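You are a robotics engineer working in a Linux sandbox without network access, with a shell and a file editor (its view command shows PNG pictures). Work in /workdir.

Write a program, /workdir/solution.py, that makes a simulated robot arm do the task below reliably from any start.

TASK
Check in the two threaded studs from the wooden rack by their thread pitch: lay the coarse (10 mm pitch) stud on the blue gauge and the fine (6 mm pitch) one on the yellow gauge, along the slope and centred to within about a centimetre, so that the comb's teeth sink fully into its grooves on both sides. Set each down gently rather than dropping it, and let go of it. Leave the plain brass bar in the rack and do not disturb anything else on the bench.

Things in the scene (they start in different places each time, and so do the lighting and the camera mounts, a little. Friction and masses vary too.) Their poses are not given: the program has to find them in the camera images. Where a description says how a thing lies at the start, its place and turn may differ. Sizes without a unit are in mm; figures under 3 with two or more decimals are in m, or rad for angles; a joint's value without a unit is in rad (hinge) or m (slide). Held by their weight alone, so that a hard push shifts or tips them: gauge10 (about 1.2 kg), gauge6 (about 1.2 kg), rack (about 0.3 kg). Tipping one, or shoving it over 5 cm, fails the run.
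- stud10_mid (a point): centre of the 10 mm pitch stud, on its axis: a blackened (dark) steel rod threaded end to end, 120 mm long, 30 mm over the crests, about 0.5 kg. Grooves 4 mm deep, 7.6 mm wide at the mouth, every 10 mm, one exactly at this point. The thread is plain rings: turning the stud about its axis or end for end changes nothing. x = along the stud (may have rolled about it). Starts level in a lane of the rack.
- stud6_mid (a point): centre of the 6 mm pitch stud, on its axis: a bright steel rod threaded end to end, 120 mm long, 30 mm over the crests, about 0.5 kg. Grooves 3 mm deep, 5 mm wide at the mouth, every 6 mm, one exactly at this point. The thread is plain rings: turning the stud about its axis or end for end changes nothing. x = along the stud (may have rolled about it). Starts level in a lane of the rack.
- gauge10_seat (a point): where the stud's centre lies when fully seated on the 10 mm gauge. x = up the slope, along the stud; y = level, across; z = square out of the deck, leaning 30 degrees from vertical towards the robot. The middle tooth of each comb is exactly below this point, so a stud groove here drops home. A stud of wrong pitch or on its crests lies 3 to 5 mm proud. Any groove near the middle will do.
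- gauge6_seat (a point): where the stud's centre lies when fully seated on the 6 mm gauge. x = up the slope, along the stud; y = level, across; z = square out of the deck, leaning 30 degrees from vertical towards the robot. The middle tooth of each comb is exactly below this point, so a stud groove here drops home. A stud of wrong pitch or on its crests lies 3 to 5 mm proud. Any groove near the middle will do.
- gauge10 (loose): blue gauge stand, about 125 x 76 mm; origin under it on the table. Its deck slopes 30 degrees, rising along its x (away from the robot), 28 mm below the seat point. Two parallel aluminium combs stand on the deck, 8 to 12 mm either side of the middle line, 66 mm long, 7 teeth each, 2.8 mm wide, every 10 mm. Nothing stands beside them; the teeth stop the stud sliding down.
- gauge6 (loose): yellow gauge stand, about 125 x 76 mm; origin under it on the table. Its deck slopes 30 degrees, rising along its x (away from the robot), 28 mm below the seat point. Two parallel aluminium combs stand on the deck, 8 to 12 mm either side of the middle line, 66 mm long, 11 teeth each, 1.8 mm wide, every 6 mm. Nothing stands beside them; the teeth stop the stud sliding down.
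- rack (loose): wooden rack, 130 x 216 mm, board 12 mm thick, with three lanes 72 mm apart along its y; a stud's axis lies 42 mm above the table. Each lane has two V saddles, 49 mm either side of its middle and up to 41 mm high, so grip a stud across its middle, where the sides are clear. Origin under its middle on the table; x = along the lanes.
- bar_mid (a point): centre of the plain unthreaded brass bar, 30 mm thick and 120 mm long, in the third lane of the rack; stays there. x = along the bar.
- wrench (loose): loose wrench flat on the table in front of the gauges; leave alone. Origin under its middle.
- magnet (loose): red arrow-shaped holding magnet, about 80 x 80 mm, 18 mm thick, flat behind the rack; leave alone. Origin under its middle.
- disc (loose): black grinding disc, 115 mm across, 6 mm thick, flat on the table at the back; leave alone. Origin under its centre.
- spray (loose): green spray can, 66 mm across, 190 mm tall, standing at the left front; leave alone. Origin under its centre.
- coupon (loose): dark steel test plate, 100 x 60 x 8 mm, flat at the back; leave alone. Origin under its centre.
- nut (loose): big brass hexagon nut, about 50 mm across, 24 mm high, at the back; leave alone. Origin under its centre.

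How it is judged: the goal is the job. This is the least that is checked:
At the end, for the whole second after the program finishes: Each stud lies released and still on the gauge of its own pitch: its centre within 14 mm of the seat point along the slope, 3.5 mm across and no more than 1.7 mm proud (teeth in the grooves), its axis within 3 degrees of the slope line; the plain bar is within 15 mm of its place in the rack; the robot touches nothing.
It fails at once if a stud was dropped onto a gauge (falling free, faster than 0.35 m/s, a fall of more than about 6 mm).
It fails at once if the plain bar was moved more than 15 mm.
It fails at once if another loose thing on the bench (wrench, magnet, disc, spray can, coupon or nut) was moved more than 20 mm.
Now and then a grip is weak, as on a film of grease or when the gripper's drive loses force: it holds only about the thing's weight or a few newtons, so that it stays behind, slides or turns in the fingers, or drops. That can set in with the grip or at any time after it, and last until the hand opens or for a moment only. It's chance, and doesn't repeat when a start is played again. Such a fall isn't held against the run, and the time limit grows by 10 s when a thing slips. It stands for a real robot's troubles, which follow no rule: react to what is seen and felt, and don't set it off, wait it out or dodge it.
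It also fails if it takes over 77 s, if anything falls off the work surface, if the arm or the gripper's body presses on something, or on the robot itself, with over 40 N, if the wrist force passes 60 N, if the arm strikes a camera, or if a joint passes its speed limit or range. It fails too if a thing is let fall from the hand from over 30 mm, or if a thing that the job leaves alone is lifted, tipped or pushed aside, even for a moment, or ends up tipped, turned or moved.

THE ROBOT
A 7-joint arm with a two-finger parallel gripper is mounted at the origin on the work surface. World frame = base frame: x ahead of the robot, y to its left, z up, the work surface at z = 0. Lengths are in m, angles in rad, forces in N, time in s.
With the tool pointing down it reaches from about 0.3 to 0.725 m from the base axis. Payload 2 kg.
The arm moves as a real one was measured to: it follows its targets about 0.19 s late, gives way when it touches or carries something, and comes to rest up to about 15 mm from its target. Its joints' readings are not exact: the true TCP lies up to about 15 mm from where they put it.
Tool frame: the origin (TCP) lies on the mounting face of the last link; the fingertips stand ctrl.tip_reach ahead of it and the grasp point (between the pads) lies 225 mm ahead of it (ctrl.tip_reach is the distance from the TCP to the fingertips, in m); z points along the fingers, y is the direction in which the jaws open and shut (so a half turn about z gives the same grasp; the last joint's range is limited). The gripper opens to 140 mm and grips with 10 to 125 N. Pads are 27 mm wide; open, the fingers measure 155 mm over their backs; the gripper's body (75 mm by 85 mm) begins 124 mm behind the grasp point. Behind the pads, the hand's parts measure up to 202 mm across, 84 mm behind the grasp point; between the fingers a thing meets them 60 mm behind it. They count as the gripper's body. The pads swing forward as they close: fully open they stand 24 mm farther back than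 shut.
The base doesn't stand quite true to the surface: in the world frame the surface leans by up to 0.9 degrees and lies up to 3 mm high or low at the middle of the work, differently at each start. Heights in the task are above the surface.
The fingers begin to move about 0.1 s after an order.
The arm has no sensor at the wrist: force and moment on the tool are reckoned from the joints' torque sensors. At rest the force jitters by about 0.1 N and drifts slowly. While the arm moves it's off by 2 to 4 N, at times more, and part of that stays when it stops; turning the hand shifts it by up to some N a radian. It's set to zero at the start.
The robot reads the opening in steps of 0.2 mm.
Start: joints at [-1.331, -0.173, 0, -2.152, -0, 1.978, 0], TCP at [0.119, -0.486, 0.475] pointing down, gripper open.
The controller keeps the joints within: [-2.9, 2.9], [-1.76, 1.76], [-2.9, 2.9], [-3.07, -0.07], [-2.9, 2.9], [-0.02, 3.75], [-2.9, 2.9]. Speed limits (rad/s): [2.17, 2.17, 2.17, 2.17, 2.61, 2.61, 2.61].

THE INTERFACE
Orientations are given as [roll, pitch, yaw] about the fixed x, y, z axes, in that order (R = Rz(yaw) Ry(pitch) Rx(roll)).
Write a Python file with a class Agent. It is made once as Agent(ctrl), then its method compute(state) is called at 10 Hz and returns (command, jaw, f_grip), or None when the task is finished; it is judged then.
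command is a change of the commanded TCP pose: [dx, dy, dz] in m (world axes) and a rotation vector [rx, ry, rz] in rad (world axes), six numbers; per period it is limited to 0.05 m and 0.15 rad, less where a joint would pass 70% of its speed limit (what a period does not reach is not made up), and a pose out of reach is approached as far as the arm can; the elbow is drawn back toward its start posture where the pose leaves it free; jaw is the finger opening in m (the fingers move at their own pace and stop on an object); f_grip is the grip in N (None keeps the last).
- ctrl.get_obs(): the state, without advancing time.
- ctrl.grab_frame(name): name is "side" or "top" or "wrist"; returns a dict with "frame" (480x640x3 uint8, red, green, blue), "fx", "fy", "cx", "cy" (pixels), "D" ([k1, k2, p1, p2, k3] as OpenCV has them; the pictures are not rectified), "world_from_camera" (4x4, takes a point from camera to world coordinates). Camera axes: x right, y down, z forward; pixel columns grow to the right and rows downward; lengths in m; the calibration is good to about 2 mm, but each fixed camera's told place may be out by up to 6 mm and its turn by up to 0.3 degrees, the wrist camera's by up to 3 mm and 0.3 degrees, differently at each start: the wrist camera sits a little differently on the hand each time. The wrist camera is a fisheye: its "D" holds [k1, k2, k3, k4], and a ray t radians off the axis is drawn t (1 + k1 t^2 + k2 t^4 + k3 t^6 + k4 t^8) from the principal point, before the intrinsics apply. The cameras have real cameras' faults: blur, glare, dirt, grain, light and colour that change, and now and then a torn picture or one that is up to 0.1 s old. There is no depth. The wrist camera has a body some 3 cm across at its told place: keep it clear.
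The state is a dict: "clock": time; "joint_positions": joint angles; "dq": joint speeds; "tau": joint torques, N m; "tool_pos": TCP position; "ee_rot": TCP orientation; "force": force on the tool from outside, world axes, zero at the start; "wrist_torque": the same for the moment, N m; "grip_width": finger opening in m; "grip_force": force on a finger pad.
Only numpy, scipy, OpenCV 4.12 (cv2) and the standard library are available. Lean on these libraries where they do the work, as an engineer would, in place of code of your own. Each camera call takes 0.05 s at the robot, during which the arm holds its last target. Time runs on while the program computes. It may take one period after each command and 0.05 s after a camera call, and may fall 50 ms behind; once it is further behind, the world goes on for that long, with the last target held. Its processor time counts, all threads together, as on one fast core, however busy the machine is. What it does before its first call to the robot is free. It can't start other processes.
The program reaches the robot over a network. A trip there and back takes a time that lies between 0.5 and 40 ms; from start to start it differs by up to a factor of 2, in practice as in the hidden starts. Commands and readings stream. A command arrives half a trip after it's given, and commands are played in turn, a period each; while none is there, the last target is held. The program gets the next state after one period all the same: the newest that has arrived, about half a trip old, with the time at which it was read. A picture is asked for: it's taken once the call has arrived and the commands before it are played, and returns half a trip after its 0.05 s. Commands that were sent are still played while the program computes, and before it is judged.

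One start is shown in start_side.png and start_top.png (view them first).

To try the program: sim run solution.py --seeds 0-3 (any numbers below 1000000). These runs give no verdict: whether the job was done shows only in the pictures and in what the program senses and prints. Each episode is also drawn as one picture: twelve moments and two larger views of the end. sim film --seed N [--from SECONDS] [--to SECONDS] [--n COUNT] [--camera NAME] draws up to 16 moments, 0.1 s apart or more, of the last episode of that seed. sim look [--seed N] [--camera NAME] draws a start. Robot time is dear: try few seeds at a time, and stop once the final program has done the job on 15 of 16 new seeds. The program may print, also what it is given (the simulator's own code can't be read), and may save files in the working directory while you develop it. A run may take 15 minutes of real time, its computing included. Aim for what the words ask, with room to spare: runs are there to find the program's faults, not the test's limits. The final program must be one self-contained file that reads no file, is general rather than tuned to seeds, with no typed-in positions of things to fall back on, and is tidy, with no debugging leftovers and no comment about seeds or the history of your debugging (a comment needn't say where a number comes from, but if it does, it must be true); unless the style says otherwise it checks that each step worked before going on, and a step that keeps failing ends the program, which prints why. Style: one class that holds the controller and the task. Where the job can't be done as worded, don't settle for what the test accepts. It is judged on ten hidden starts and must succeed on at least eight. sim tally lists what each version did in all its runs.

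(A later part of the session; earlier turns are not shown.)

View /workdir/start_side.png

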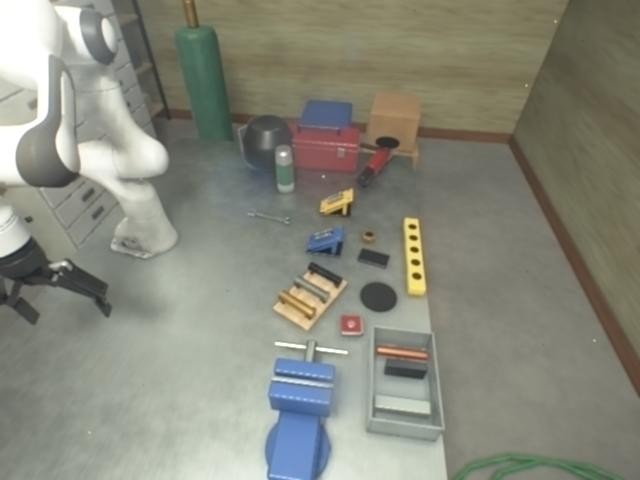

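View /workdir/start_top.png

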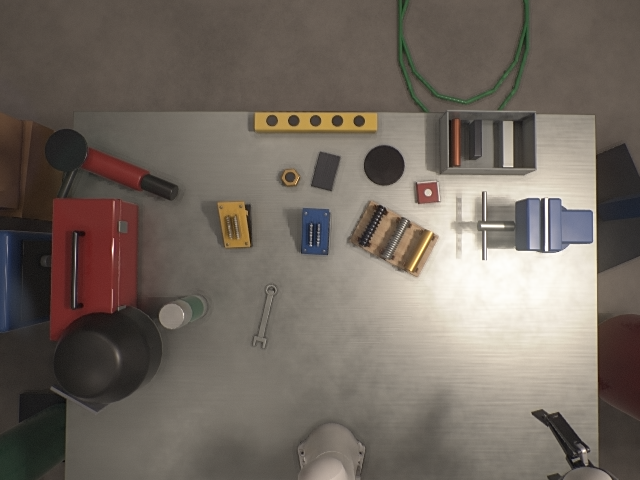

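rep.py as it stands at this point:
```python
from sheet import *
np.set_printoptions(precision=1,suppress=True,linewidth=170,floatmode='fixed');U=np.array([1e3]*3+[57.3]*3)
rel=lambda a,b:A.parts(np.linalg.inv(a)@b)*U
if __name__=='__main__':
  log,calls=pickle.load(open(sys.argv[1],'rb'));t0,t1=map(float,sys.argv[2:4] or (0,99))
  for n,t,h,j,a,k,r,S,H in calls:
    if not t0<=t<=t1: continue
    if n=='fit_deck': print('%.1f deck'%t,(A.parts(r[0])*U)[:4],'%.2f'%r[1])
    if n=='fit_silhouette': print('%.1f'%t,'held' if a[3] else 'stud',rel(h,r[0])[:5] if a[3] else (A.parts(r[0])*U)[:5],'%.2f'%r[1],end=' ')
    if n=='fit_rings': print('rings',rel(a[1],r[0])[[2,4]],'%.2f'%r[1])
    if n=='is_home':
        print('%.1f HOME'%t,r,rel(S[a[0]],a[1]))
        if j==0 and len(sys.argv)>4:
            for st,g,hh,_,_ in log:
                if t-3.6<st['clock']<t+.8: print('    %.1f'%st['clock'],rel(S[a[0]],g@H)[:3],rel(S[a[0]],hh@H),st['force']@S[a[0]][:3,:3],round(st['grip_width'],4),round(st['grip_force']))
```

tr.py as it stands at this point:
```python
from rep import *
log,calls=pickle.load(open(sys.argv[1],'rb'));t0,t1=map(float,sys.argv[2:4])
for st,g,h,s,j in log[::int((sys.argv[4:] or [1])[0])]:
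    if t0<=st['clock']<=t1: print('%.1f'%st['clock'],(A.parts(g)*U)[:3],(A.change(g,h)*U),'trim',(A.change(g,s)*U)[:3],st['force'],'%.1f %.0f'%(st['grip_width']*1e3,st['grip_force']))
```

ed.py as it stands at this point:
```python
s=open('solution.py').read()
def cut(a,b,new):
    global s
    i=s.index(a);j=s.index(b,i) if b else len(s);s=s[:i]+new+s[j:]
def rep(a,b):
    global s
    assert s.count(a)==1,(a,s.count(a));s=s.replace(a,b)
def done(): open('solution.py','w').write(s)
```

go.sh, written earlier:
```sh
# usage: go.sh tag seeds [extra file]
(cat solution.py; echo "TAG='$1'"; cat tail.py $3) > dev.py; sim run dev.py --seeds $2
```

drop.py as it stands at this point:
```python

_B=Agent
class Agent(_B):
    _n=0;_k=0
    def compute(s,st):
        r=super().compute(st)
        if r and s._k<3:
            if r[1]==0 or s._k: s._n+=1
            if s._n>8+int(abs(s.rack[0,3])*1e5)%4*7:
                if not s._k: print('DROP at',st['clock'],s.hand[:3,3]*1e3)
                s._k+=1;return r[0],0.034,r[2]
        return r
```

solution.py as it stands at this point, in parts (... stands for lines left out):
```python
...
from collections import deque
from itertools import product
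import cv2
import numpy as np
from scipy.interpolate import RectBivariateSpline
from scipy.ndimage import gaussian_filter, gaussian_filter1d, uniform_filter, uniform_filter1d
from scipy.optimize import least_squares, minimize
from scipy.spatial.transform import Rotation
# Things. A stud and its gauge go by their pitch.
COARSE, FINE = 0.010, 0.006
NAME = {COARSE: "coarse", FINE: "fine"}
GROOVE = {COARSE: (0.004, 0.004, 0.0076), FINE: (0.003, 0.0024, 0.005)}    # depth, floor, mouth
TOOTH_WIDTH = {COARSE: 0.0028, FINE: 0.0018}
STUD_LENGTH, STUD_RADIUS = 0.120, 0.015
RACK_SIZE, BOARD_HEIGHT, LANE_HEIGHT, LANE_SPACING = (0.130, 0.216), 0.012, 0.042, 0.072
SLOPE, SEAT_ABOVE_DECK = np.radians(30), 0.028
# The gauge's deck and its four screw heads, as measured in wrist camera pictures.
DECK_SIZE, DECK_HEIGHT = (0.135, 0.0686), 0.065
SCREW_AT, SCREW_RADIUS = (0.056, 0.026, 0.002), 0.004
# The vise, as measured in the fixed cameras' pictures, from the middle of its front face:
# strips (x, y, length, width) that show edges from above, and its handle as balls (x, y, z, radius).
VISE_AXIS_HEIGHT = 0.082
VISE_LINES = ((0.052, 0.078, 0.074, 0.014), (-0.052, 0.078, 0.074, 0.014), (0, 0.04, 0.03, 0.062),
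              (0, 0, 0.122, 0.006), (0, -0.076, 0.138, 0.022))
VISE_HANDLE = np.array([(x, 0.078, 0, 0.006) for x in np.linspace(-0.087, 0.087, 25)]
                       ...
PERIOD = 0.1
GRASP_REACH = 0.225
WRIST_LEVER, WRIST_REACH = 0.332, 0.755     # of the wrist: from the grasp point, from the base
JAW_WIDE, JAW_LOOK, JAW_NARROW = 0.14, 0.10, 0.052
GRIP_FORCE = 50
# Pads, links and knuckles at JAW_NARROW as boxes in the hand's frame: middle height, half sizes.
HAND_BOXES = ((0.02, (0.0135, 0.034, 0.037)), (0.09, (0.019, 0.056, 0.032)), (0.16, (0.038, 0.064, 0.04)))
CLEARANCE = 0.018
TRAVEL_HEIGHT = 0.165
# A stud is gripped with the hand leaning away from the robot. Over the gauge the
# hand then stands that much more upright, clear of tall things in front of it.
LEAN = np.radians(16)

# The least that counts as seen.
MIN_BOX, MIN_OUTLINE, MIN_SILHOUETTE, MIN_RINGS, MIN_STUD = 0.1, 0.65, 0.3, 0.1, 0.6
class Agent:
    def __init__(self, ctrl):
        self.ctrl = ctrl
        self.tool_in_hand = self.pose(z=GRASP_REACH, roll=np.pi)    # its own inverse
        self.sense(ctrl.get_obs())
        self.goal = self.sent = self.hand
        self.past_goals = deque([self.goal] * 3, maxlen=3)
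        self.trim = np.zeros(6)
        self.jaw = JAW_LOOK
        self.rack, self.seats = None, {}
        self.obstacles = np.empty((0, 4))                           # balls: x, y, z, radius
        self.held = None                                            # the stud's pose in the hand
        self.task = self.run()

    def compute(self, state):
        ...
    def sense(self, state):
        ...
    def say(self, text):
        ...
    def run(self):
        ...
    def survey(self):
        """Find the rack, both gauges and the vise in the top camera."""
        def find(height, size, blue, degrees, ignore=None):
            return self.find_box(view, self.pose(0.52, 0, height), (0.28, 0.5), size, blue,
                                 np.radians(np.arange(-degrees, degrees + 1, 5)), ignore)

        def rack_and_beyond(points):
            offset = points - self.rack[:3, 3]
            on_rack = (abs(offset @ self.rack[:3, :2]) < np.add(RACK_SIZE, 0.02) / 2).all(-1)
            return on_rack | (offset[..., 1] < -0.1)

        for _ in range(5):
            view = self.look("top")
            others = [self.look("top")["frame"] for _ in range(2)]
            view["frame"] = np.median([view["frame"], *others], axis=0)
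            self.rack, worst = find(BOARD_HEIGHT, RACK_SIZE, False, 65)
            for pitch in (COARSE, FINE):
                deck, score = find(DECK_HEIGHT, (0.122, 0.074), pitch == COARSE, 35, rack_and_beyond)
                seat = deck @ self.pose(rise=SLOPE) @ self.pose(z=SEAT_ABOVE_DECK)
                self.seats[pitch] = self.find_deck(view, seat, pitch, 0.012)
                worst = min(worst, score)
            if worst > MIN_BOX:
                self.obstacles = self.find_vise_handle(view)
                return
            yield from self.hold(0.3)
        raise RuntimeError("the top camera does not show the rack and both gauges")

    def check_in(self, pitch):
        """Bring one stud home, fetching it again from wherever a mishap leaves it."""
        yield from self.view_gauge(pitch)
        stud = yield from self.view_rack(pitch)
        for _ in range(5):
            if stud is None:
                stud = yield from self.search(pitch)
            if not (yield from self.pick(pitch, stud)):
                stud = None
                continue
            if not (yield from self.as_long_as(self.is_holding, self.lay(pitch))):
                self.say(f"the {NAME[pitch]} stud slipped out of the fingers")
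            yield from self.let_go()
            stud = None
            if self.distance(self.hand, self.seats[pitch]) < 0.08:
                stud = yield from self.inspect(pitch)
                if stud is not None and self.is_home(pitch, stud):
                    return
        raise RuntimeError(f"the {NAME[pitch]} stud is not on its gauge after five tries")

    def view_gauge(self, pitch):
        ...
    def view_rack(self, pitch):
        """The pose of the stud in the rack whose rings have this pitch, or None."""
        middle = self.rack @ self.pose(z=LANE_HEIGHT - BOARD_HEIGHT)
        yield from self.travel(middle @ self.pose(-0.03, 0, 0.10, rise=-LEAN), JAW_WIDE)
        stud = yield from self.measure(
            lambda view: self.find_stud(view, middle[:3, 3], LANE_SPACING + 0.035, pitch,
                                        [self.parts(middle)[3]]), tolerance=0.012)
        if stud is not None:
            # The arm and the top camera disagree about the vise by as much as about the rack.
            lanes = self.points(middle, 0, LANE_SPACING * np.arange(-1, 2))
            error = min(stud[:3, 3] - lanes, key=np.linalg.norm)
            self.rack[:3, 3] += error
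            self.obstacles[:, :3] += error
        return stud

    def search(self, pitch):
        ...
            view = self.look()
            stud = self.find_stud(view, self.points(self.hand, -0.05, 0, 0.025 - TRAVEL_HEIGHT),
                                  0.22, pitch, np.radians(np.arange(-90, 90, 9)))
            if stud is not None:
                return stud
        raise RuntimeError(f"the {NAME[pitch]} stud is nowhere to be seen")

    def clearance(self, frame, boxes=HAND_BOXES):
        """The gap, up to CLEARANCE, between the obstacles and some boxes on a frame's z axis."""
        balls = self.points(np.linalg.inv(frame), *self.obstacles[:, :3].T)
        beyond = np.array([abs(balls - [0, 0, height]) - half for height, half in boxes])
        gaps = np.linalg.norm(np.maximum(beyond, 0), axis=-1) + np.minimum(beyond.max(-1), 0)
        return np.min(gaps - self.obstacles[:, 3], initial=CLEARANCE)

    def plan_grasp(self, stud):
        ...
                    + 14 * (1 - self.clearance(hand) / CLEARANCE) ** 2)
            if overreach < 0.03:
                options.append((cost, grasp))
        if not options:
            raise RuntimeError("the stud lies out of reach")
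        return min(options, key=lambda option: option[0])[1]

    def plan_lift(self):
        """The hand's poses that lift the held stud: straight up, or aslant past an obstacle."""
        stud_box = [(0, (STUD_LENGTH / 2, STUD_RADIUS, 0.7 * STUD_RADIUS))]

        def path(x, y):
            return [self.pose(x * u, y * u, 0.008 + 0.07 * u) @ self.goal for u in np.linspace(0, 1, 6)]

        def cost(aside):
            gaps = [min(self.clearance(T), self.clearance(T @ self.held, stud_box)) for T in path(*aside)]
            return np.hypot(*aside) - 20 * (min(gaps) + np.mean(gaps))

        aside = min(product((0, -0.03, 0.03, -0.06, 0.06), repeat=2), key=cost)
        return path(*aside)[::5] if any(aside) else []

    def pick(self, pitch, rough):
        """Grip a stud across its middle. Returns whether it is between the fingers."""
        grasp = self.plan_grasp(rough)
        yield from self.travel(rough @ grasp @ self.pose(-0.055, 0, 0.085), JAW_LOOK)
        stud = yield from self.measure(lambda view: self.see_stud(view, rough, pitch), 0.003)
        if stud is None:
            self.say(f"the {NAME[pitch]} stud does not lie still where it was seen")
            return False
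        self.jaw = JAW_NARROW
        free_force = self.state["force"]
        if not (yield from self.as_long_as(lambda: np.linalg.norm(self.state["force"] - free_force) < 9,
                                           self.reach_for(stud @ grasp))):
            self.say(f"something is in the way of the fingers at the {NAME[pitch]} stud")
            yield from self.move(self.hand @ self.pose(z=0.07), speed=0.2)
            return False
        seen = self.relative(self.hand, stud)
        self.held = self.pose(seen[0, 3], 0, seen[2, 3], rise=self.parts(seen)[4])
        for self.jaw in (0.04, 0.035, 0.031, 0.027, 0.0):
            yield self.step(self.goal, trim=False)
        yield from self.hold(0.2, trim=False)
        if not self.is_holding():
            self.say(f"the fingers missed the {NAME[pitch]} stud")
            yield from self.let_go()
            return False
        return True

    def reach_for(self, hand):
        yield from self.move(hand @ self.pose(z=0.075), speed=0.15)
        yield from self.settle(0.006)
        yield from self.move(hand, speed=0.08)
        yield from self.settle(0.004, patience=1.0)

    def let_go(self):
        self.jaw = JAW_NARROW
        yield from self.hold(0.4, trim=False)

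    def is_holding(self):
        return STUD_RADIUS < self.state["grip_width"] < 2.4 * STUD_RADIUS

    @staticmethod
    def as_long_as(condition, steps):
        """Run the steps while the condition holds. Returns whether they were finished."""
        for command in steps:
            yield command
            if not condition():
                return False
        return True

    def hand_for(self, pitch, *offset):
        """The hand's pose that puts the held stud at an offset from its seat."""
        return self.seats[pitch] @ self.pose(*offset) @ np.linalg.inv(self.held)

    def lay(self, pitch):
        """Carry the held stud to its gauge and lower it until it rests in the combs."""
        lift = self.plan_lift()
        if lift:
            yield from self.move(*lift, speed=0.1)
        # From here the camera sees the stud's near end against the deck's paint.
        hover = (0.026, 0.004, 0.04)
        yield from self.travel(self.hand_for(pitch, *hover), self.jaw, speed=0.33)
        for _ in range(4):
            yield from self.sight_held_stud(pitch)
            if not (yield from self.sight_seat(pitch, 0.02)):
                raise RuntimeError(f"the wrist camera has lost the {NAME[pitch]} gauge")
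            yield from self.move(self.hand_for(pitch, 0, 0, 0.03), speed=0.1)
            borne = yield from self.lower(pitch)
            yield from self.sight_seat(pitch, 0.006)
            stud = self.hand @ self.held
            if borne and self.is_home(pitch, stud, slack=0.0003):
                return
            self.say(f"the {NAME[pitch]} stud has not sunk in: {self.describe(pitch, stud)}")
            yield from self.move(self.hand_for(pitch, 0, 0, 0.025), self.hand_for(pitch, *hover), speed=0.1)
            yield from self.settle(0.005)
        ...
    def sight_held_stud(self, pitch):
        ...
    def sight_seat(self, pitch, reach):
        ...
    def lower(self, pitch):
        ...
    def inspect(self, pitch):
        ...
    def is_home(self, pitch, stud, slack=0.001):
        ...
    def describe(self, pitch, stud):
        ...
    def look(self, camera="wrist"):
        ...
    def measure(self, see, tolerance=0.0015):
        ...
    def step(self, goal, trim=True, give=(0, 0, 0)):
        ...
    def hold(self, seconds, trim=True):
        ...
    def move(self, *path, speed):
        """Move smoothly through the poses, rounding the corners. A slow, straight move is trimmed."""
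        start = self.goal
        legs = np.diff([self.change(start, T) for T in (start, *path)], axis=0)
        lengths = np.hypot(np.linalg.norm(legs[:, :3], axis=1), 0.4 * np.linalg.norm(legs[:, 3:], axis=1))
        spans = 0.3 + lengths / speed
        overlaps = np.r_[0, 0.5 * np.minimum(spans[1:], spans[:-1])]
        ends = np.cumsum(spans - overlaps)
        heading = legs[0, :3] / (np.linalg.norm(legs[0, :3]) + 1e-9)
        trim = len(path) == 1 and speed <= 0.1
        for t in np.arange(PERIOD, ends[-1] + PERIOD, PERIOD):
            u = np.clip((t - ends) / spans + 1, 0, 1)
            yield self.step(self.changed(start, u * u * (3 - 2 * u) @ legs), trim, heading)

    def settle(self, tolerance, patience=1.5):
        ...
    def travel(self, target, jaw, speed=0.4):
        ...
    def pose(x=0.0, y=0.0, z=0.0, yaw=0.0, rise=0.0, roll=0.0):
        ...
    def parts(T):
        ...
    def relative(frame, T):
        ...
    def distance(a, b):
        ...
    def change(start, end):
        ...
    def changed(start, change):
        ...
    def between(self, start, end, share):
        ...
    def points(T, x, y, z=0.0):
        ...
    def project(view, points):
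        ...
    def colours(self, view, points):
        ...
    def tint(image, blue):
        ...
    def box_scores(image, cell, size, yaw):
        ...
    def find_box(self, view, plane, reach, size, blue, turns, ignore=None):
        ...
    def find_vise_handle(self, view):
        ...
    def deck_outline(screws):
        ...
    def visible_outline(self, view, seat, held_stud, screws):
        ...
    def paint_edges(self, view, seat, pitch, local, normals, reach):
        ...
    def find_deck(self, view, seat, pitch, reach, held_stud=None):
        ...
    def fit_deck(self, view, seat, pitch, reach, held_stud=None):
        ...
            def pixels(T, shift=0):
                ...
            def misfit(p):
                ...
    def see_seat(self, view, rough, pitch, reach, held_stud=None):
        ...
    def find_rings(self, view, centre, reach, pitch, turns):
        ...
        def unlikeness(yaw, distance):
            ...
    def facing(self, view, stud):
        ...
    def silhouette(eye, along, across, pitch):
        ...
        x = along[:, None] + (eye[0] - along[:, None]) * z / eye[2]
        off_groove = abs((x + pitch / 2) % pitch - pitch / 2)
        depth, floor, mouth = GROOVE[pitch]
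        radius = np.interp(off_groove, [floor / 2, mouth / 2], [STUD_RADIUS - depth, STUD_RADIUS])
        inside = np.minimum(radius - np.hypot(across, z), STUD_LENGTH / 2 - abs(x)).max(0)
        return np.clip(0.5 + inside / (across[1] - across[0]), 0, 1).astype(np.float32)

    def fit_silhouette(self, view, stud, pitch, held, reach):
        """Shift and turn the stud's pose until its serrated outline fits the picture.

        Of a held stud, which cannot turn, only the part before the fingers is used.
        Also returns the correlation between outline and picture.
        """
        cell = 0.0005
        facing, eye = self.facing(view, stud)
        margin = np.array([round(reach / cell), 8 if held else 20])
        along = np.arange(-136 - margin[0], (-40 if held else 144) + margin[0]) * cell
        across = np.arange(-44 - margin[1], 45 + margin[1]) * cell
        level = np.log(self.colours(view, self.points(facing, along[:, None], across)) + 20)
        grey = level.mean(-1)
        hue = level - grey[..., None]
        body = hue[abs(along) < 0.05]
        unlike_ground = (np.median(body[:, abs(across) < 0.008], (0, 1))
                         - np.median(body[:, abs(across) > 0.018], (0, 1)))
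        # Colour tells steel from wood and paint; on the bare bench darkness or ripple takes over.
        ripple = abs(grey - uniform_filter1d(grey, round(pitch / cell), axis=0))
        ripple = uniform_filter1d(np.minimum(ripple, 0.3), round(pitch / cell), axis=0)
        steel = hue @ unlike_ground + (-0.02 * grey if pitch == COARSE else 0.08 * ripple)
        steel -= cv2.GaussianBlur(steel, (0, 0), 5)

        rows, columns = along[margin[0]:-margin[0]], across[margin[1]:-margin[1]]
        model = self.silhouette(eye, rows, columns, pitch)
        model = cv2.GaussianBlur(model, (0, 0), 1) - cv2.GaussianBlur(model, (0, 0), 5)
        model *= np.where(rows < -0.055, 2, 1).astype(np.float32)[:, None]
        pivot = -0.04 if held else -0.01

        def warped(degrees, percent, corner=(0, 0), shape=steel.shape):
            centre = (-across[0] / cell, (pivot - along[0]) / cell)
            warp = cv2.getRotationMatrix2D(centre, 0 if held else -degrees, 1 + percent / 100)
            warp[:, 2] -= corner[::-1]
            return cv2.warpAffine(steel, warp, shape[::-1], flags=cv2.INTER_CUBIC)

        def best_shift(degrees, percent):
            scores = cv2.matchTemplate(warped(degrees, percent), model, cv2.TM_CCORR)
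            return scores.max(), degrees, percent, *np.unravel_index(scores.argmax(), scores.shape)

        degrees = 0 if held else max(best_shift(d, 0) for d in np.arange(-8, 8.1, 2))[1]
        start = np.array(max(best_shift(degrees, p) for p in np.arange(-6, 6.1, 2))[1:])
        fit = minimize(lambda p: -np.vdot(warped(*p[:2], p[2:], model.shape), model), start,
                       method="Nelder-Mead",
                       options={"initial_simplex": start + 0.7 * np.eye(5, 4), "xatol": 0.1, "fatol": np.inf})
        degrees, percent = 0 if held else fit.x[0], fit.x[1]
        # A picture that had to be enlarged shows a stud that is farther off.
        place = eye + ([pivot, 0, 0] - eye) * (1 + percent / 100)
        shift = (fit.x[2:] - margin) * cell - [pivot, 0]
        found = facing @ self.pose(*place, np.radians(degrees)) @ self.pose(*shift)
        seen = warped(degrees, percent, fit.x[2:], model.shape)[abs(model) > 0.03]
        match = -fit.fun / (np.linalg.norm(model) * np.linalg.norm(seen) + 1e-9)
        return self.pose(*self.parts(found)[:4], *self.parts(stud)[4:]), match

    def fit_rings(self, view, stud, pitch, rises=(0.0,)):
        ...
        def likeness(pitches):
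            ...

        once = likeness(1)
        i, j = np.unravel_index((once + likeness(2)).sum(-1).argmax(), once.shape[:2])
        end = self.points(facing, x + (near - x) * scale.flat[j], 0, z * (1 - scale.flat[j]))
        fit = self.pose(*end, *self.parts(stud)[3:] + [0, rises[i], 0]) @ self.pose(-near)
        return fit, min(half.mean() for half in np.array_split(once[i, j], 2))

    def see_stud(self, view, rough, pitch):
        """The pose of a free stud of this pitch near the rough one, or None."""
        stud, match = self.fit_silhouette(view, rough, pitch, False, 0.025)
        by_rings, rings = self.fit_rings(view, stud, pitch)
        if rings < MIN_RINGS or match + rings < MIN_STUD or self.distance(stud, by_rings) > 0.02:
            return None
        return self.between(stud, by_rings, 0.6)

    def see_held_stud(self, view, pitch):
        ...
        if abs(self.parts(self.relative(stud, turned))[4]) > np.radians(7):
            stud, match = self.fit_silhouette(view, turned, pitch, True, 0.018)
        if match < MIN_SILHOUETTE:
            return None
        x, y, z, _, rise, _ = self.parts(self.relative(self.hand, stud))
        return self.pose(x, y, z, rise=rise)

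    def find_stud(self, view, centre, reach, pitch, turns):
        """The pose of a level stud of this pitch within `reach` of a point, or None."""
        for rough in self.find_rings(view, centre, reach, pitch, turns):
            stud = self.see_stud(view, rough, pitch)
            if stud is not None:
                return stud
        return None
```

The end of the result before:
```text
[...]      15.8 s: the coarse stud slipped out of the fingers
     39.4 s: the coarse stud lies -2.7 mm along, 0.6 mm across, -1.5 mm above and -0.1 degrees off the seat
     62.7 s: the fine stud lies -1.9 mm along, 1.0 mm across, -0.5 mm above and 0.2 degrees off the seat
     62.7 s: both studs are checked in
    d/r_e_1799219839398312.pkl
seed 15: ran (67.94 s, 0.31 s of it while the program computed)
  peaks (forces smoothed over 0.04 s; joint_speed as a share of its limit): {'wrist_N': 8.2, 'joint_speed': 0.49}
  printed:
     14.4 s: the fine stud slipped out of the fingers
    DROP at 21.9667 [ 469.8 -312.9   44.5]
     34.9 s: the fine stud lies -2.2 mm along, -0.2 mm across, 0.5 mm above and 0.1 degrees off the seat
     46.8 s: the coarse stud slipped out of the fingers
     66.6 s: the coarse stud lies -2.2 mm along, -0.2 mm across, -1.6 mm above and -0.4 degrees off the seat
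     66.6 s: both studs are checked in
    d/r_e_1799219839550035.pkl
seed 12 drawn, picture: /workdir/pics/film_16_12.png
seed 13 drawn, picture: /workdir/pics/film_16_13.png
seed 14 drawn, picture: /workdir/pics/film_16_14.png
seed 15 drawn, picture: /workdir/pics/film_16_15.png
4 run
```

```bash
cd /workdir; python3 rep.py d/r_e_1799219839154642.pkl 15 27;  python3 rep.py d/r_e_1799219839398312.pkl 15 31; python3 rep.py d/r_e_1799219839165349.pkl 15 29; python3 tr.py d/r_e_1799219839550035.pkl 13.4 14.5; python3 tr.py d/r_e_1799219839550035.pkl 45.8 46.9; python3 - <<'E'
import cv2,numpy as np
cv2.imwrite('m.png',np.vstack([cv2.imread(f'pics/film_16_{k}.png')[675:] for k in(12,13,14)]))
E
```

View /workdir/m.png

```text
17.3 stud [564.7  87.3  20.3 -12.1  -0.0] 0.45 rings [ 4.2 -0.0] 0.65
19.0 stud [562.2  83.8  22.2 -11.5  -0.0] 0.47 rings [-2.6 -0.0] 0.65
19.2 stud [562.3  83.9  22.9 -11.2  -0.0] 0.48 rings [-3.9 -0.0] 0.66
23.9 stud [562.5  85.7  23.0 -10.8  -0.0] 0.42 rings [-2.8 -0.0] 0.62
25.9 stud [562.2  84.0  23.0 -11.1  -0.0] 0.40 rings [-3.8 -0.0] 0.65
26.1 stud [562.2  84.0  21.4 -11.1  -0.0] 0.43 rings [-2.6 -0.0] 0.62
17.6 deck [637.8 297.5  89.1  16.2] 0.95
17.8 deck [637.8 297.5  89.2  16.2] 0.95
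18.0 stud [645.4 294.8  76.6  15.2  30.0] 0.21 rings [-4.7 -0.0] 0.23
18.1 stud [645.2 294.8  76.5  15.2  30.0] 0.20 rings [-5.9 -0.0] 0.21
18.3 stud [645.4 295.0  76.9  15.2  30.0] 0.19 rings [-7.0 -0.0] 0.23
18.5 stud [633.1 290.3  63.2  17.4  30.0] 0.20 rings [ 2.4 -0.0] 0.09
20.2 stud [549.7 209.9  19.0 -34.0  -0.0] 0.56 rings [ 2.8 -0.0] 0.70
22.8 stud [547.7 205.3  17.2 -33.4  -0.0] 0.51 rings [ 0.0 -0.0] 0.74
22.9 stud [547.7 205.2  18.2 -33.9  -0.0] 0.48 rings [-1.3 -0.0] 0.73
30.8 held [ -0.8   0.5 -13.0  -0.0  15.8] 0.82 rings [1.3 3.0] 0.56
30.9 held [ -0.9   0.5 -13.3   0.0  15.8] 0.83 rings [2.2 3.0] 0.57
18.2 stud [ 617.5 -318.9   48.8  -12.5   -0.0] 0.47 rings [10.3 -0.0] 0.13
20.2 stud [ 617.0 -312.4   58.3  -11.3   -0.0] 0.62 rings [-2.4 -0.0] 0.59
20.3 stud [ 617.2 -312.8   57.3  -11.5   -0.0] 0.55 rings [-1.2 -0.0] 0.66
28.2 held [10.9 -0.3 -3.7  0.0 16.0] 0.78 rings [-1.3  3.0] 0.43
28.4 held [10.8 -0.2 -3.5 -0.0 16.0] 0.80 rings [-1.3  3.0] 0.45
28.5 deck [569.9 353.7  87.7 -11.5] 0.91
28.7 deck [570.0 353.6  87.3 -11.6] 0.99
13.5 [ 466.8 -316.1   40.8] [ 2.2  3.2  2.0  0.4 -0.3 -0.2] trim [ 4.8  2.4 -0.2] [-2.8  0.1  1.9] 35.1 0
13.6 [ 466.8 -316.1   40.8] [ 2.9  4.6  1.8  0.5 -0.3 -0.2] trim [ 4.8  2.4 -0.2] [-3.2  0.7  1.9] 31.0 0
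13.7 [ 466.8 -316.1   40.8] [ 3.1  4.9  1.9  0.5 -0.4 -0.2] trim [ 4.8  2.4 -0.2] [-4.6  1.5  5.2] 28.0 25
13.8 [ 466.8 -316.1   40.8] [ 3.2  4.9  2.1  0.5 -0.4 -0.2] trim [ 4.8  2.4 -0.2] [-4.9  1.1  4.7] 26.7 49
13.9 [ 466.8 -316.1   48.2] [ 3.1  4.9 -5.3  0.5 -0.4 -0.2] trim [ 4.8  2.4 -0.2] [-2.9 -0.2  2.0] 28.0 24
14.0 [ 466.8 -316.1   67.0] [  3.1   4.9 -24.2   0.5  -0.4  -0.2] trim [ 4.8  2.4 -0.2] [-3.4  0.1  1.1] 28.6 15
14.1 [ 466.8 -316.1   92.4] [  3.1   4.9 -49.7   0.5  -0.4  -0.2] trim [ 4.8  2.4 -0.2] [-3.3  0.1  0.6] 28.6 15
14.2 [ 467.0 -314.9  119.7] [  3.7   3.3 -75.3   0.5  -0.5  -0.2] trim [ 4.8  2.4 -0.2] [-4.8  1.3 -2.9] 28.6 14
14.3 [ 468.1 -307.9  144.1] [  4.3  -4.4 -90.0   0.4  -0.4  -0.4] trim [ 4.8  2.4 -0.2] [-3.8  0.7 -2.9] 28.6 12
14.4 [ 468.1 -307.9  144.1] [  6.5  -5.7 -68.5   0.2  -0.6  -0.5] trim [ 4.8  2.4 -0.2] [-2.5 -0.8 -0.0] 14.7 0
14.5 [ 468.1 -307.9  144.1] [  9.0  -6.5 -38.6  -0.0  -1.1  -0.6] trim [ 4.8  2.4 -0.2] [-3.8 -1.5  0.9] 0.0 0
45.9 [ 447.9 -389.0   40.3] [ 3.1  2.6  1.5  0.1 -0.1  0.1] trim [ 0.9 -3.1  1.9] [-2.8 -0.5  2.0] 35.1 0
46.0 [ 447.9 -389.0   40.3] [ 3.6  3.6  1.3  0.2 -0.1  0.1] trim [ 0.9 -3.1  1.9] [-2.2 -0.8  2.1] 31.0 0
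46.0 [ 447.9 -389.0   40.3] [ 3.8  3.8  1.4  0.2 -0.1  0.1] trim [ 0.9 -3.1  1.9] [-2.4  1.2  4.5] 28.0 26
46.1 [ 447.9 -389.0   40.3] [ 3.8  3.8  1.6  0.2 -0.1  0.1] trim [ 0.9 -3.1  1.9] [-2.3  1.1  3.4] 26.7 49
46.2 [ 447.9 -389.0   47.6] [ 3.8  3.8 -5.7  0.2 -0.1  0.1] trim [ 0.9 -3.1  1.9] [-2.1  1.0  3.8] 26.7 50
46.4 [ 447.9 -389.0   66.4] [  3.8   3.9 -24.6   0.2  -0.1   0.1] trim [ 0.9 -3.1  1.9] [-1.4  1.0  1.8] 27.6 32
46.5 [ 447.9 -389.0   91.9] [  3.8   3.8 -50.0   0.2  -0.1   0.1] trim [ 0.9 -3.1  1.9] [-1.8  1.2 -0.5] 27.6 31
46.5 [ 448.3 -387.5  119.3] [  4.0   2.0 -75.7   0.2  -0.1   0.1] trim [ 0.9 -3.1  1.9] [-3.2  2.4 -3.8] 27.6 30
46.6 [ 450.5 -378.9  143.7] [  2.8  -7.2 -90.9   0.2   0.3   0.1] trim [ 0.9 -3.1  1.9] [-3.7  2.0 -2.6] 27.6 25
46.8 [ 450.5 -378.9  143.7] [  2.7  -7.9 -69.0   0.1   0.4  -0.0] trim [ 0.9 -3.1  1.9] [-4.7  0.2 -1.4] 14.1 0
46.9 [ 450.5 -378.9  143.7] [  5.4  -9.7 -38.5  -0.4  -0.3  -0.2] trim [ 0.9 -3.1  1.9] [-3.4 -0.6  2.6] 0.0 0
```

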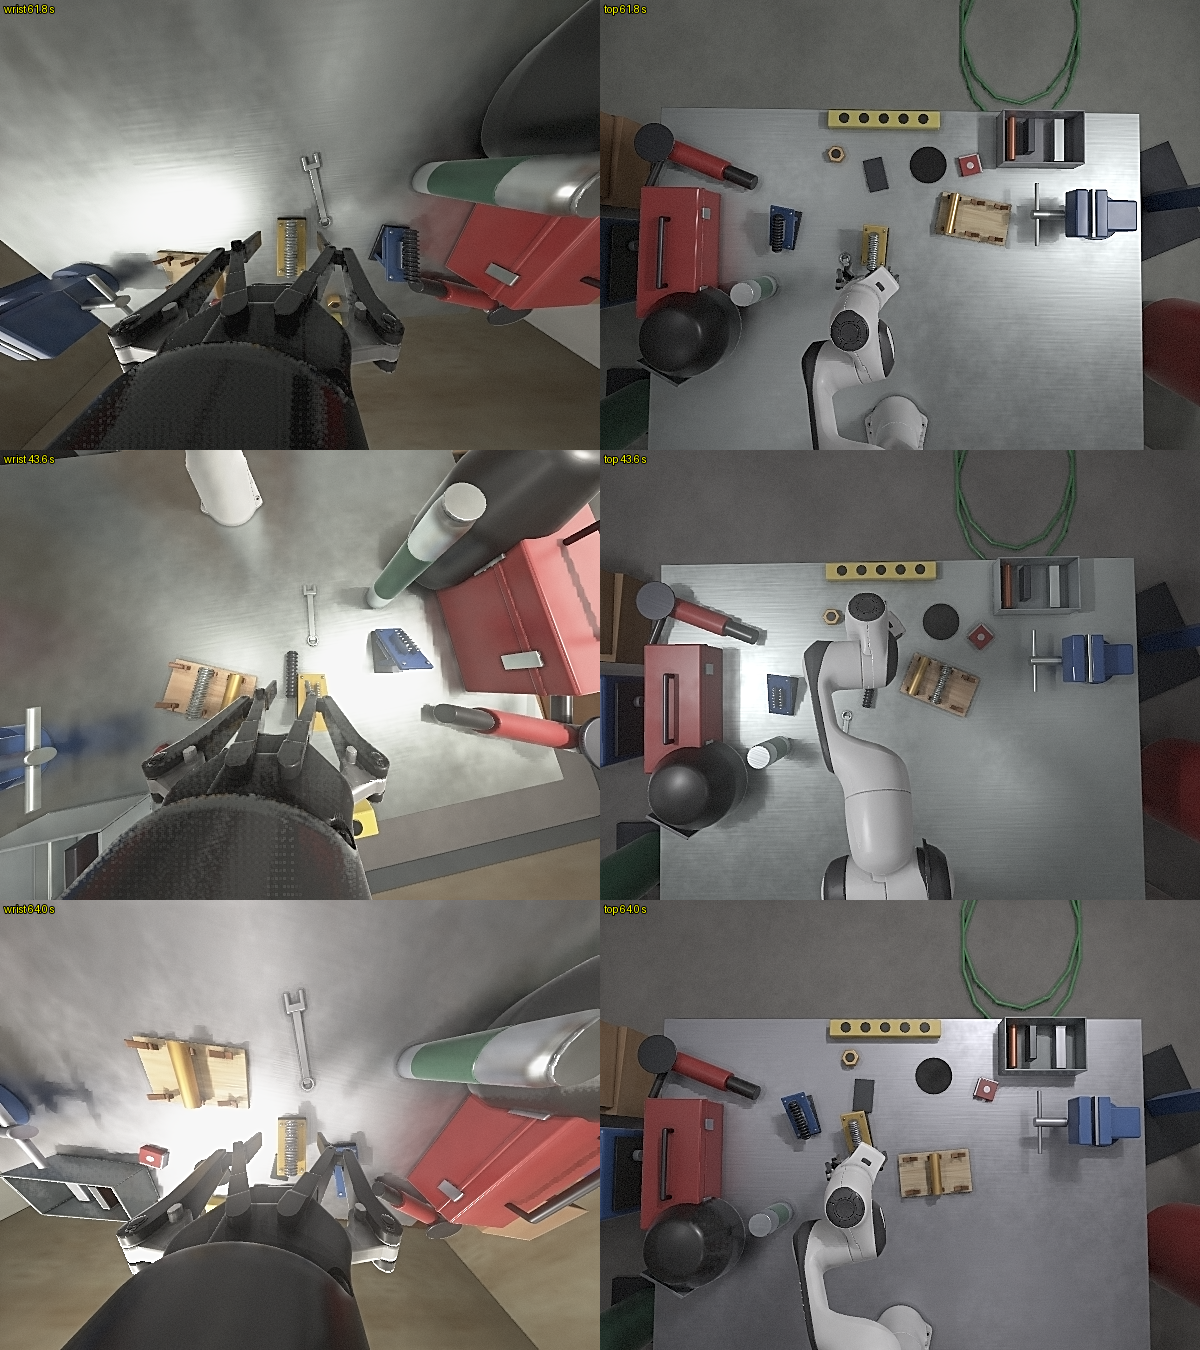

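```bash
cd /workdir; python3 - <<'E'
from ed import *
rep("        self.obstacles = np.empty((0, 4))                           # balls: x, y, z, radius\n","        self.vise_handle = None\n")
rep("self.obstacles = self.find_vise","self.vise_handle = self.find_vise")
rep("self.obstacles[:, :3] += error","self.vise_handle[:, :3] += error")
rep("SLOPE, SEAT_ABOVE_DECK = np.radians(30), 0.028","GAUGE_SIZE, SLOPE, SEAT_ABOVE_DECK = (0.125, 0.076), np.radians(30), 0.028")
rep("(0.122, 0.074), pitch","GAUGE_SIZE, pitch")
cut("    def clearance(","    def plan_lift(",'''    def is_on_bench(self, stud):
        return stud[2, 3] < self.rack[2, 3] + 0.016

    def bench_obstacles(self):
        """Balls (x, y, z, radius) along the edges that a fallen stud may have rolled against."""
        rim = self.deck_outline(screws=False)[0][::2, :2] / DECK_SIZE
        plates = [(self.rack, RACK_SIZE)]
        for seat in self.seats.values():
            deck = seat @ self.pose(z=-SEAT_ABOVE_DECK)
            foot = deck @ self.pose(rise=-SLOPE) @ self.pose(z=BOARD_HEIGHT - DECK_HEIGHT)
            plates += [(deck, DECK_SIZE), (foot, GAUGE_SIZE)]
        edges = np.vstack([self.points(frame, *(rim * size).T) for frame, size in plates])
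        return np.vstack([self.vise_handle, np.pad(edges, ((0, 0), (0, 1)))])

    def clearance(self, frame, balls, boxes=HAND_BOXES):
        """The gap, up to CLEARANCE, between some balls and some boxes on a frame's z axis."""
        centres = self.points(np.linalg.inv(frame), *balls[:, :3].T)
        beyond = np.array([abs(centres - [0, 0, height]) - half for height, half in boxes])
        gaps = np.linalg.norm(np.maximum(beyond, 0), axis=-1) + np.minimum(beyond.max(-1), 0)
        return np.min(gaps - balls[:, 3], initial=CLEARANCE)

    def plan_grasp(self, stud):
        """The hand's pose on the stud, as near the usual one as room and reach allow, and its clearance."""
        on_bench = self.is_on_bench(stud)
        balls = self.bench_obstacles() if on_bench else self.vise_handle
        options = []
        for shift, lean, roll in product(0.01 * np.arange(-3, 4), LEAN - 0.1 * np.arange(5),
                                         [0] if on_bench else 0.17 * np.arange(-2, 3)):
            height = 0.004 if on_bench else 0.018 * abs(roll) - 0.001       # room for the fingertips
            grasp = self.pose(shift, roll=roll) @ self.pose(z=height, rise=-lean)
            overreach = np.hypot(*self.points(stud @ grasp, 0, 0, WRIST_LEVER)[:2]) - WRIST_REACH
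            clearance = self.clearance(stud @ grasp, balls)
            cost = (2000 * shift ** 2 + 12 * (LEAN - lean) + abs(roll) + 100 * max(0, overreach)
                    + 14 * (1 - clearance / CLEARANCE) ** 2)
            if overreach < 0.03:
                options.append((cost, grasp, clearance))
        if not options:
            raise RuntimeError("the stud lies out of reach")
        return min(options, key=lambda option: option[0])[1:]

''')
rep('''            gaps = [min(self.clearance(T), self.clearance(T @ self.held, stud_box)) for T in path(*aside)]
''','''            gaps = [min(self.clearance(T, self.vise_handle),
                        self.clearance(T @ self.held, self.vise_handle, stud_box)) for T in path(*aside)]
''')
cut("    def pick(","    def is_holding(",'''    def pick(self, pitch, rough):
        """Grip a stud across its middle. Returns whether it is between the fingers."""
        grasp, _ = self.plan_grasp(rough)
        yield from self.travel(rough @ grasp @ self.pose(-0.055, 0, 0.085), JAW_LOOK)
        stud = yield from self.measure(lambda view: self.see_stud(view, rough, pitch), 0.003)
        if stud is None:
            self.say(f"the {NAME[pitch]} stud does not lie still where it was seen")
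            return False
        grasp, clearance = self.plan_grasp(stud)
        cornered = self.is_on_bench(stud) and clearance < 0
        if cornered or not (yield from self.reach_for(stud @ grasp, JAW_NARROW)):
            self.say(f"there is no room for the fingers beside the {NAME[pitch]} stud")
            if self.is_on_bench(stud):
                yield from self.pull_clear(stud)
            return False
        seen = self.relative(self.hand, stud)
        self.held = self.pose(seen[0, 3], 0, seen[2, 3], rise=self.parts(seen)[4])
        yield from self.close_on(2 * STUD_RADIUS)
        if not self.is_holding():
            self.say(f"the fingers missed the {NAME[pitch]} stud")
            yield from self.let_go()
            return False
        return True

    def pull_clear(self, stud):
        """Take a cornered stud by its ends and slide it sideways, towards more room."""
        balls = self.bench_obstacles()
        side = max((-1, 1), key=lambda side: (
            self.clearance(stud @ self.pose(y=0.04 * side), balls),
            -self.distance(stud @ self.pose(y=0.04 * side), self.rack)))
        quarter_turn = -np.copysign(np.pi / 2, self.parts(stud)[3])
        hand = stud @ self.pose(0, 0.005 * side, -0.005, quarter_turn)
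        yield from self.travel(hand @ self.pose(z=0.12), JAW_WIDE)
        if (yield from self.reach_for(hand, JAW_WIDE)):
            yield from self.close_on(STUD_LENGTH)
            aside = self.pose(*0.035 * side * stud[:3, 1])
            yield from self.move(aside @ hand, speed=0.05)
            yield from self.hold(0.4, trim=False)
            yield from self.let_go(JAW_WIDE)

    def reach_for(self, hand, jaw):
        """Bring the open fingers down to a pose. Backs off and returns False if they meet something."""
        def approach():
            yield from self.move(hand @ self.pose(z=0.075), speed=0.15)
            yield from self.settle(0.006)
            yield from self.move(hand, speed=0.08)
            yield from self.settle(0.004, patience=1.0)

        self.jaw = jaw
        free_force = self.state["force"]
        if (yield from self.as_long_as(lambda: np.linalg.norm(self.state["force"] - free_force) < 9,
                                       approach())) and self.distance(self.hand, hand) < 0.008:
            return True
        yield from self.move(hand @ self.pose(z=0.12), speed=0.2)
        return False

    def close_on(self, width):
        """Close the fingers, slowly at first so as not to knock the stud."""
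        for self.jaw in width + np.array([0.010, 0.005, 0.001, -0.003]):
            yield self.step(self.goal, trim=False)
        self.jaw = 0.0
        yield from self.hold(0.3, trim=False)

    def let_go(self, jaw=JAW_NARROW):
        self.jaw = jaw
        yield from self.hold(0.4, trim=False)

''')
rep("        for _ in range(5):\n            if stud is None","        for _ in range(6):\n            if stud is None");rep("after five tries","after six tries")
cut("        lengths = np.hypot(","        overlaps =",'''        lengths, angles = np.linalg.norm(legs.reshape(-1, 2, 3), axis=2).T
        spans = 0.3 + np.hypot(lengths / speed, angles / TURN_SPEED)
''')
rep("TRAVEL_HEIGHT = 0.165","TRAVEL_HEIGHT, TURN_SPEED = 0.165, 0.9")
cut("    def see_stud(","    def find_stud(",'''    def fit_stud(self, view, rough, pitch, held):
        """The stud's pose by its outline and by its rings, and how well each of them shows."""
        stud, match = self.fit_silhouette(view, rough, pitch, held)
        tilted, _ = self.fit_rings(view, stud, pitch, np.radians(np.arange(-33, 34, 3)))
        # The rings tell the tilt only roughly, so a small one is not believed.
        if abs(self.parts(self.relative(stud, tilted))[4]) > np.radians(7):
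            tilted, tilted_match = self.fit_silhouette(view, tilted, pitch, held)
            if tilted_match > 0.97 * match:
                stud, match = tilted, tilted_match
        return stud, match, *self.fit_rings(view, stud, pitch)

    def see_stud(self, view, rough, pitch):
        """The pose of a free stud of this pitch near the rough one, or None."""
        stud, match, by_rings, rings = self.fit_stud(view, rough, pitch, held=False)
        if rings < MIN_RINGS or match + rings < MIN_STUD or self.distance(stud, by_rings) > 0.02:
            return None
        return self.between(stud, by_rings, 0.6)

    def see_held_stud(self, view, pitch):
        """The held stud's pose in the hand, or None."""
        stud, match, _, _ = self.fit_stud(view, self.hand @ self.held, pitch, held=True)
        if match < MIN_SILHOUETTE:
            return None
        x, y, z, _, rise, _ = self.parts(self.relative(self.hand, stud))
        return self.pose(x, y, z, rise=rise)

''')
rep("def fit_silhouette(self, view, stud, pitch, held, reach):","def fit_silhouette(self, view, stud, pitch, held):")
cut("        margin = np.array([round(reach","        level = np.log(self.colours(view, self.points(facing",'''        margin = np.array([36, 8] if held else [50, 20])            # cells searched along and across
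        last = self.relative(stud, self.hand)[0, 3] - 0.018 if held else 0.072
        along = np.arange(round(-0.068 / cell) - margin[0], round(max(last, -0.045) / cell) + margin[0]) * cell
        across = np.arange(-round(0.022 / cell) - margin[1], round(0.022 / cell) + margin[1] + 1) * cell
''')
done()
E
sed -i 's/8+int(abs(s.rack\[0,3\])\*1e5)%4\*7/12+int(abs(s.rack[0,3])*1e5)%3*4/' drop.py; rm d/r_[bc]_*; bash go.sh f 13-13 drop.py;  bash go.sh f 16-18 drop.py
```

```text
seed 13: stopped at 77.00 s: out of time (77.0 s, 0.86 s of it while the program computed)
  peaks (forces smoothed over 0.04 s; joint_speed as a share of its limit): {'wrist_N': 13.4, 'joint_speed': 0.65}
  printed:
    DROP at 14.9167 [ 548.1 -167.7  160.9]
     15.4 s: the coarse stud slipped out of the fingers
     23.2 s: there is no room for the fingers beside the coarse stud
     40.2 s: there is no room for the fingers beside the coarse stud
     53.0 s: there is no room for the fingers beside the coarse stud
     67.6 s: there is no room for the fingers beside the coarse stud
seed 13 drawn, picture: /workdir/pics/film_17_13.png
1 run
seed 16: ran (62.53 s, 0.58 s of it while the program computed)
  peaks (forces smoothed over 0.04 s; joint_speed as a share of its limit): {'wrist_N': 8.35, 'joint_speed': 0.56}
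  printed:
    DROP at 15.6333 [575.2 136.8 151.3]
     16.1 s: the coarse stud slipped out of the fingers
     37.7 s: the coarse stud lies -2.5 mm along, 0.1 mm across, -2.1 mm above and -0.1 degrees off the seat
     61.2 s: the fine stud lies -1.5 mm along, 1.2 mm across, -1.9 mm above and 0.7 degrees off the seat
     61.2 s: both studs are checked in
    d/r_f_1799220515094235.pkl
seed 17: ran (75.47 s, 1.33 s of it while the program computed)
  peaks (forces smoothed over 0.04 s; joint_speed as a share of its limit): {'wrist_N': 12.3, 'joint_speed': 0.4}
  printed:
     15.7 s: the fine stud slipped out of the fingers
    DROP at 26.2667 [ 376.6 -323.5   78.4]
     26.8 s: the fine stud slipped out of the fingers
     50.2 s: the fine stud lies -2.2 mm along, -0.4 mm across, -2.5 mm above and 0.8 degrees off the seat
     74.2 s: the coarse stud lies -2.2 mm along, -0.3 mm across, -1.7 mm above and -0.0 degrees off the seat
     74.2 s: both studs are checked in
    d/r_f_1799220515097173.pkl
seed 18: ran (58.78 s, 0.37 s of it while the program computed)
  peaks (forces smoothed over 0.04 s; joint_speed as a share of its limit): {'wrist_N': 6.65, 'joint_speed': 0.64}
  printed:
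    DROP at 15.125 [609.7   4.2 153.3]
     15.6 s: the coarse stud slipped out of the fingers
     34.0 s: the coarse stud lies -2.3 mm along, -0.4 mm across, -1.9 mm above and -0.3 degrees off the seat
     57.5 s: the fine stud lies -2.0 mm along, -0.1 mm across, -2.9 mm above and 0.6 degrees off the seat
     57.5 s: both studs are checked in
    d/r_f_1799220515094007.pkl
seed 16 drawn, picture: /workdir/pics/film_20_16.png
seed 17 drawn, picture: /workdir/pics/film_20_17.png
seed 18 drawn, picture: /workdir/pics/film_20_18.png
3 run
```

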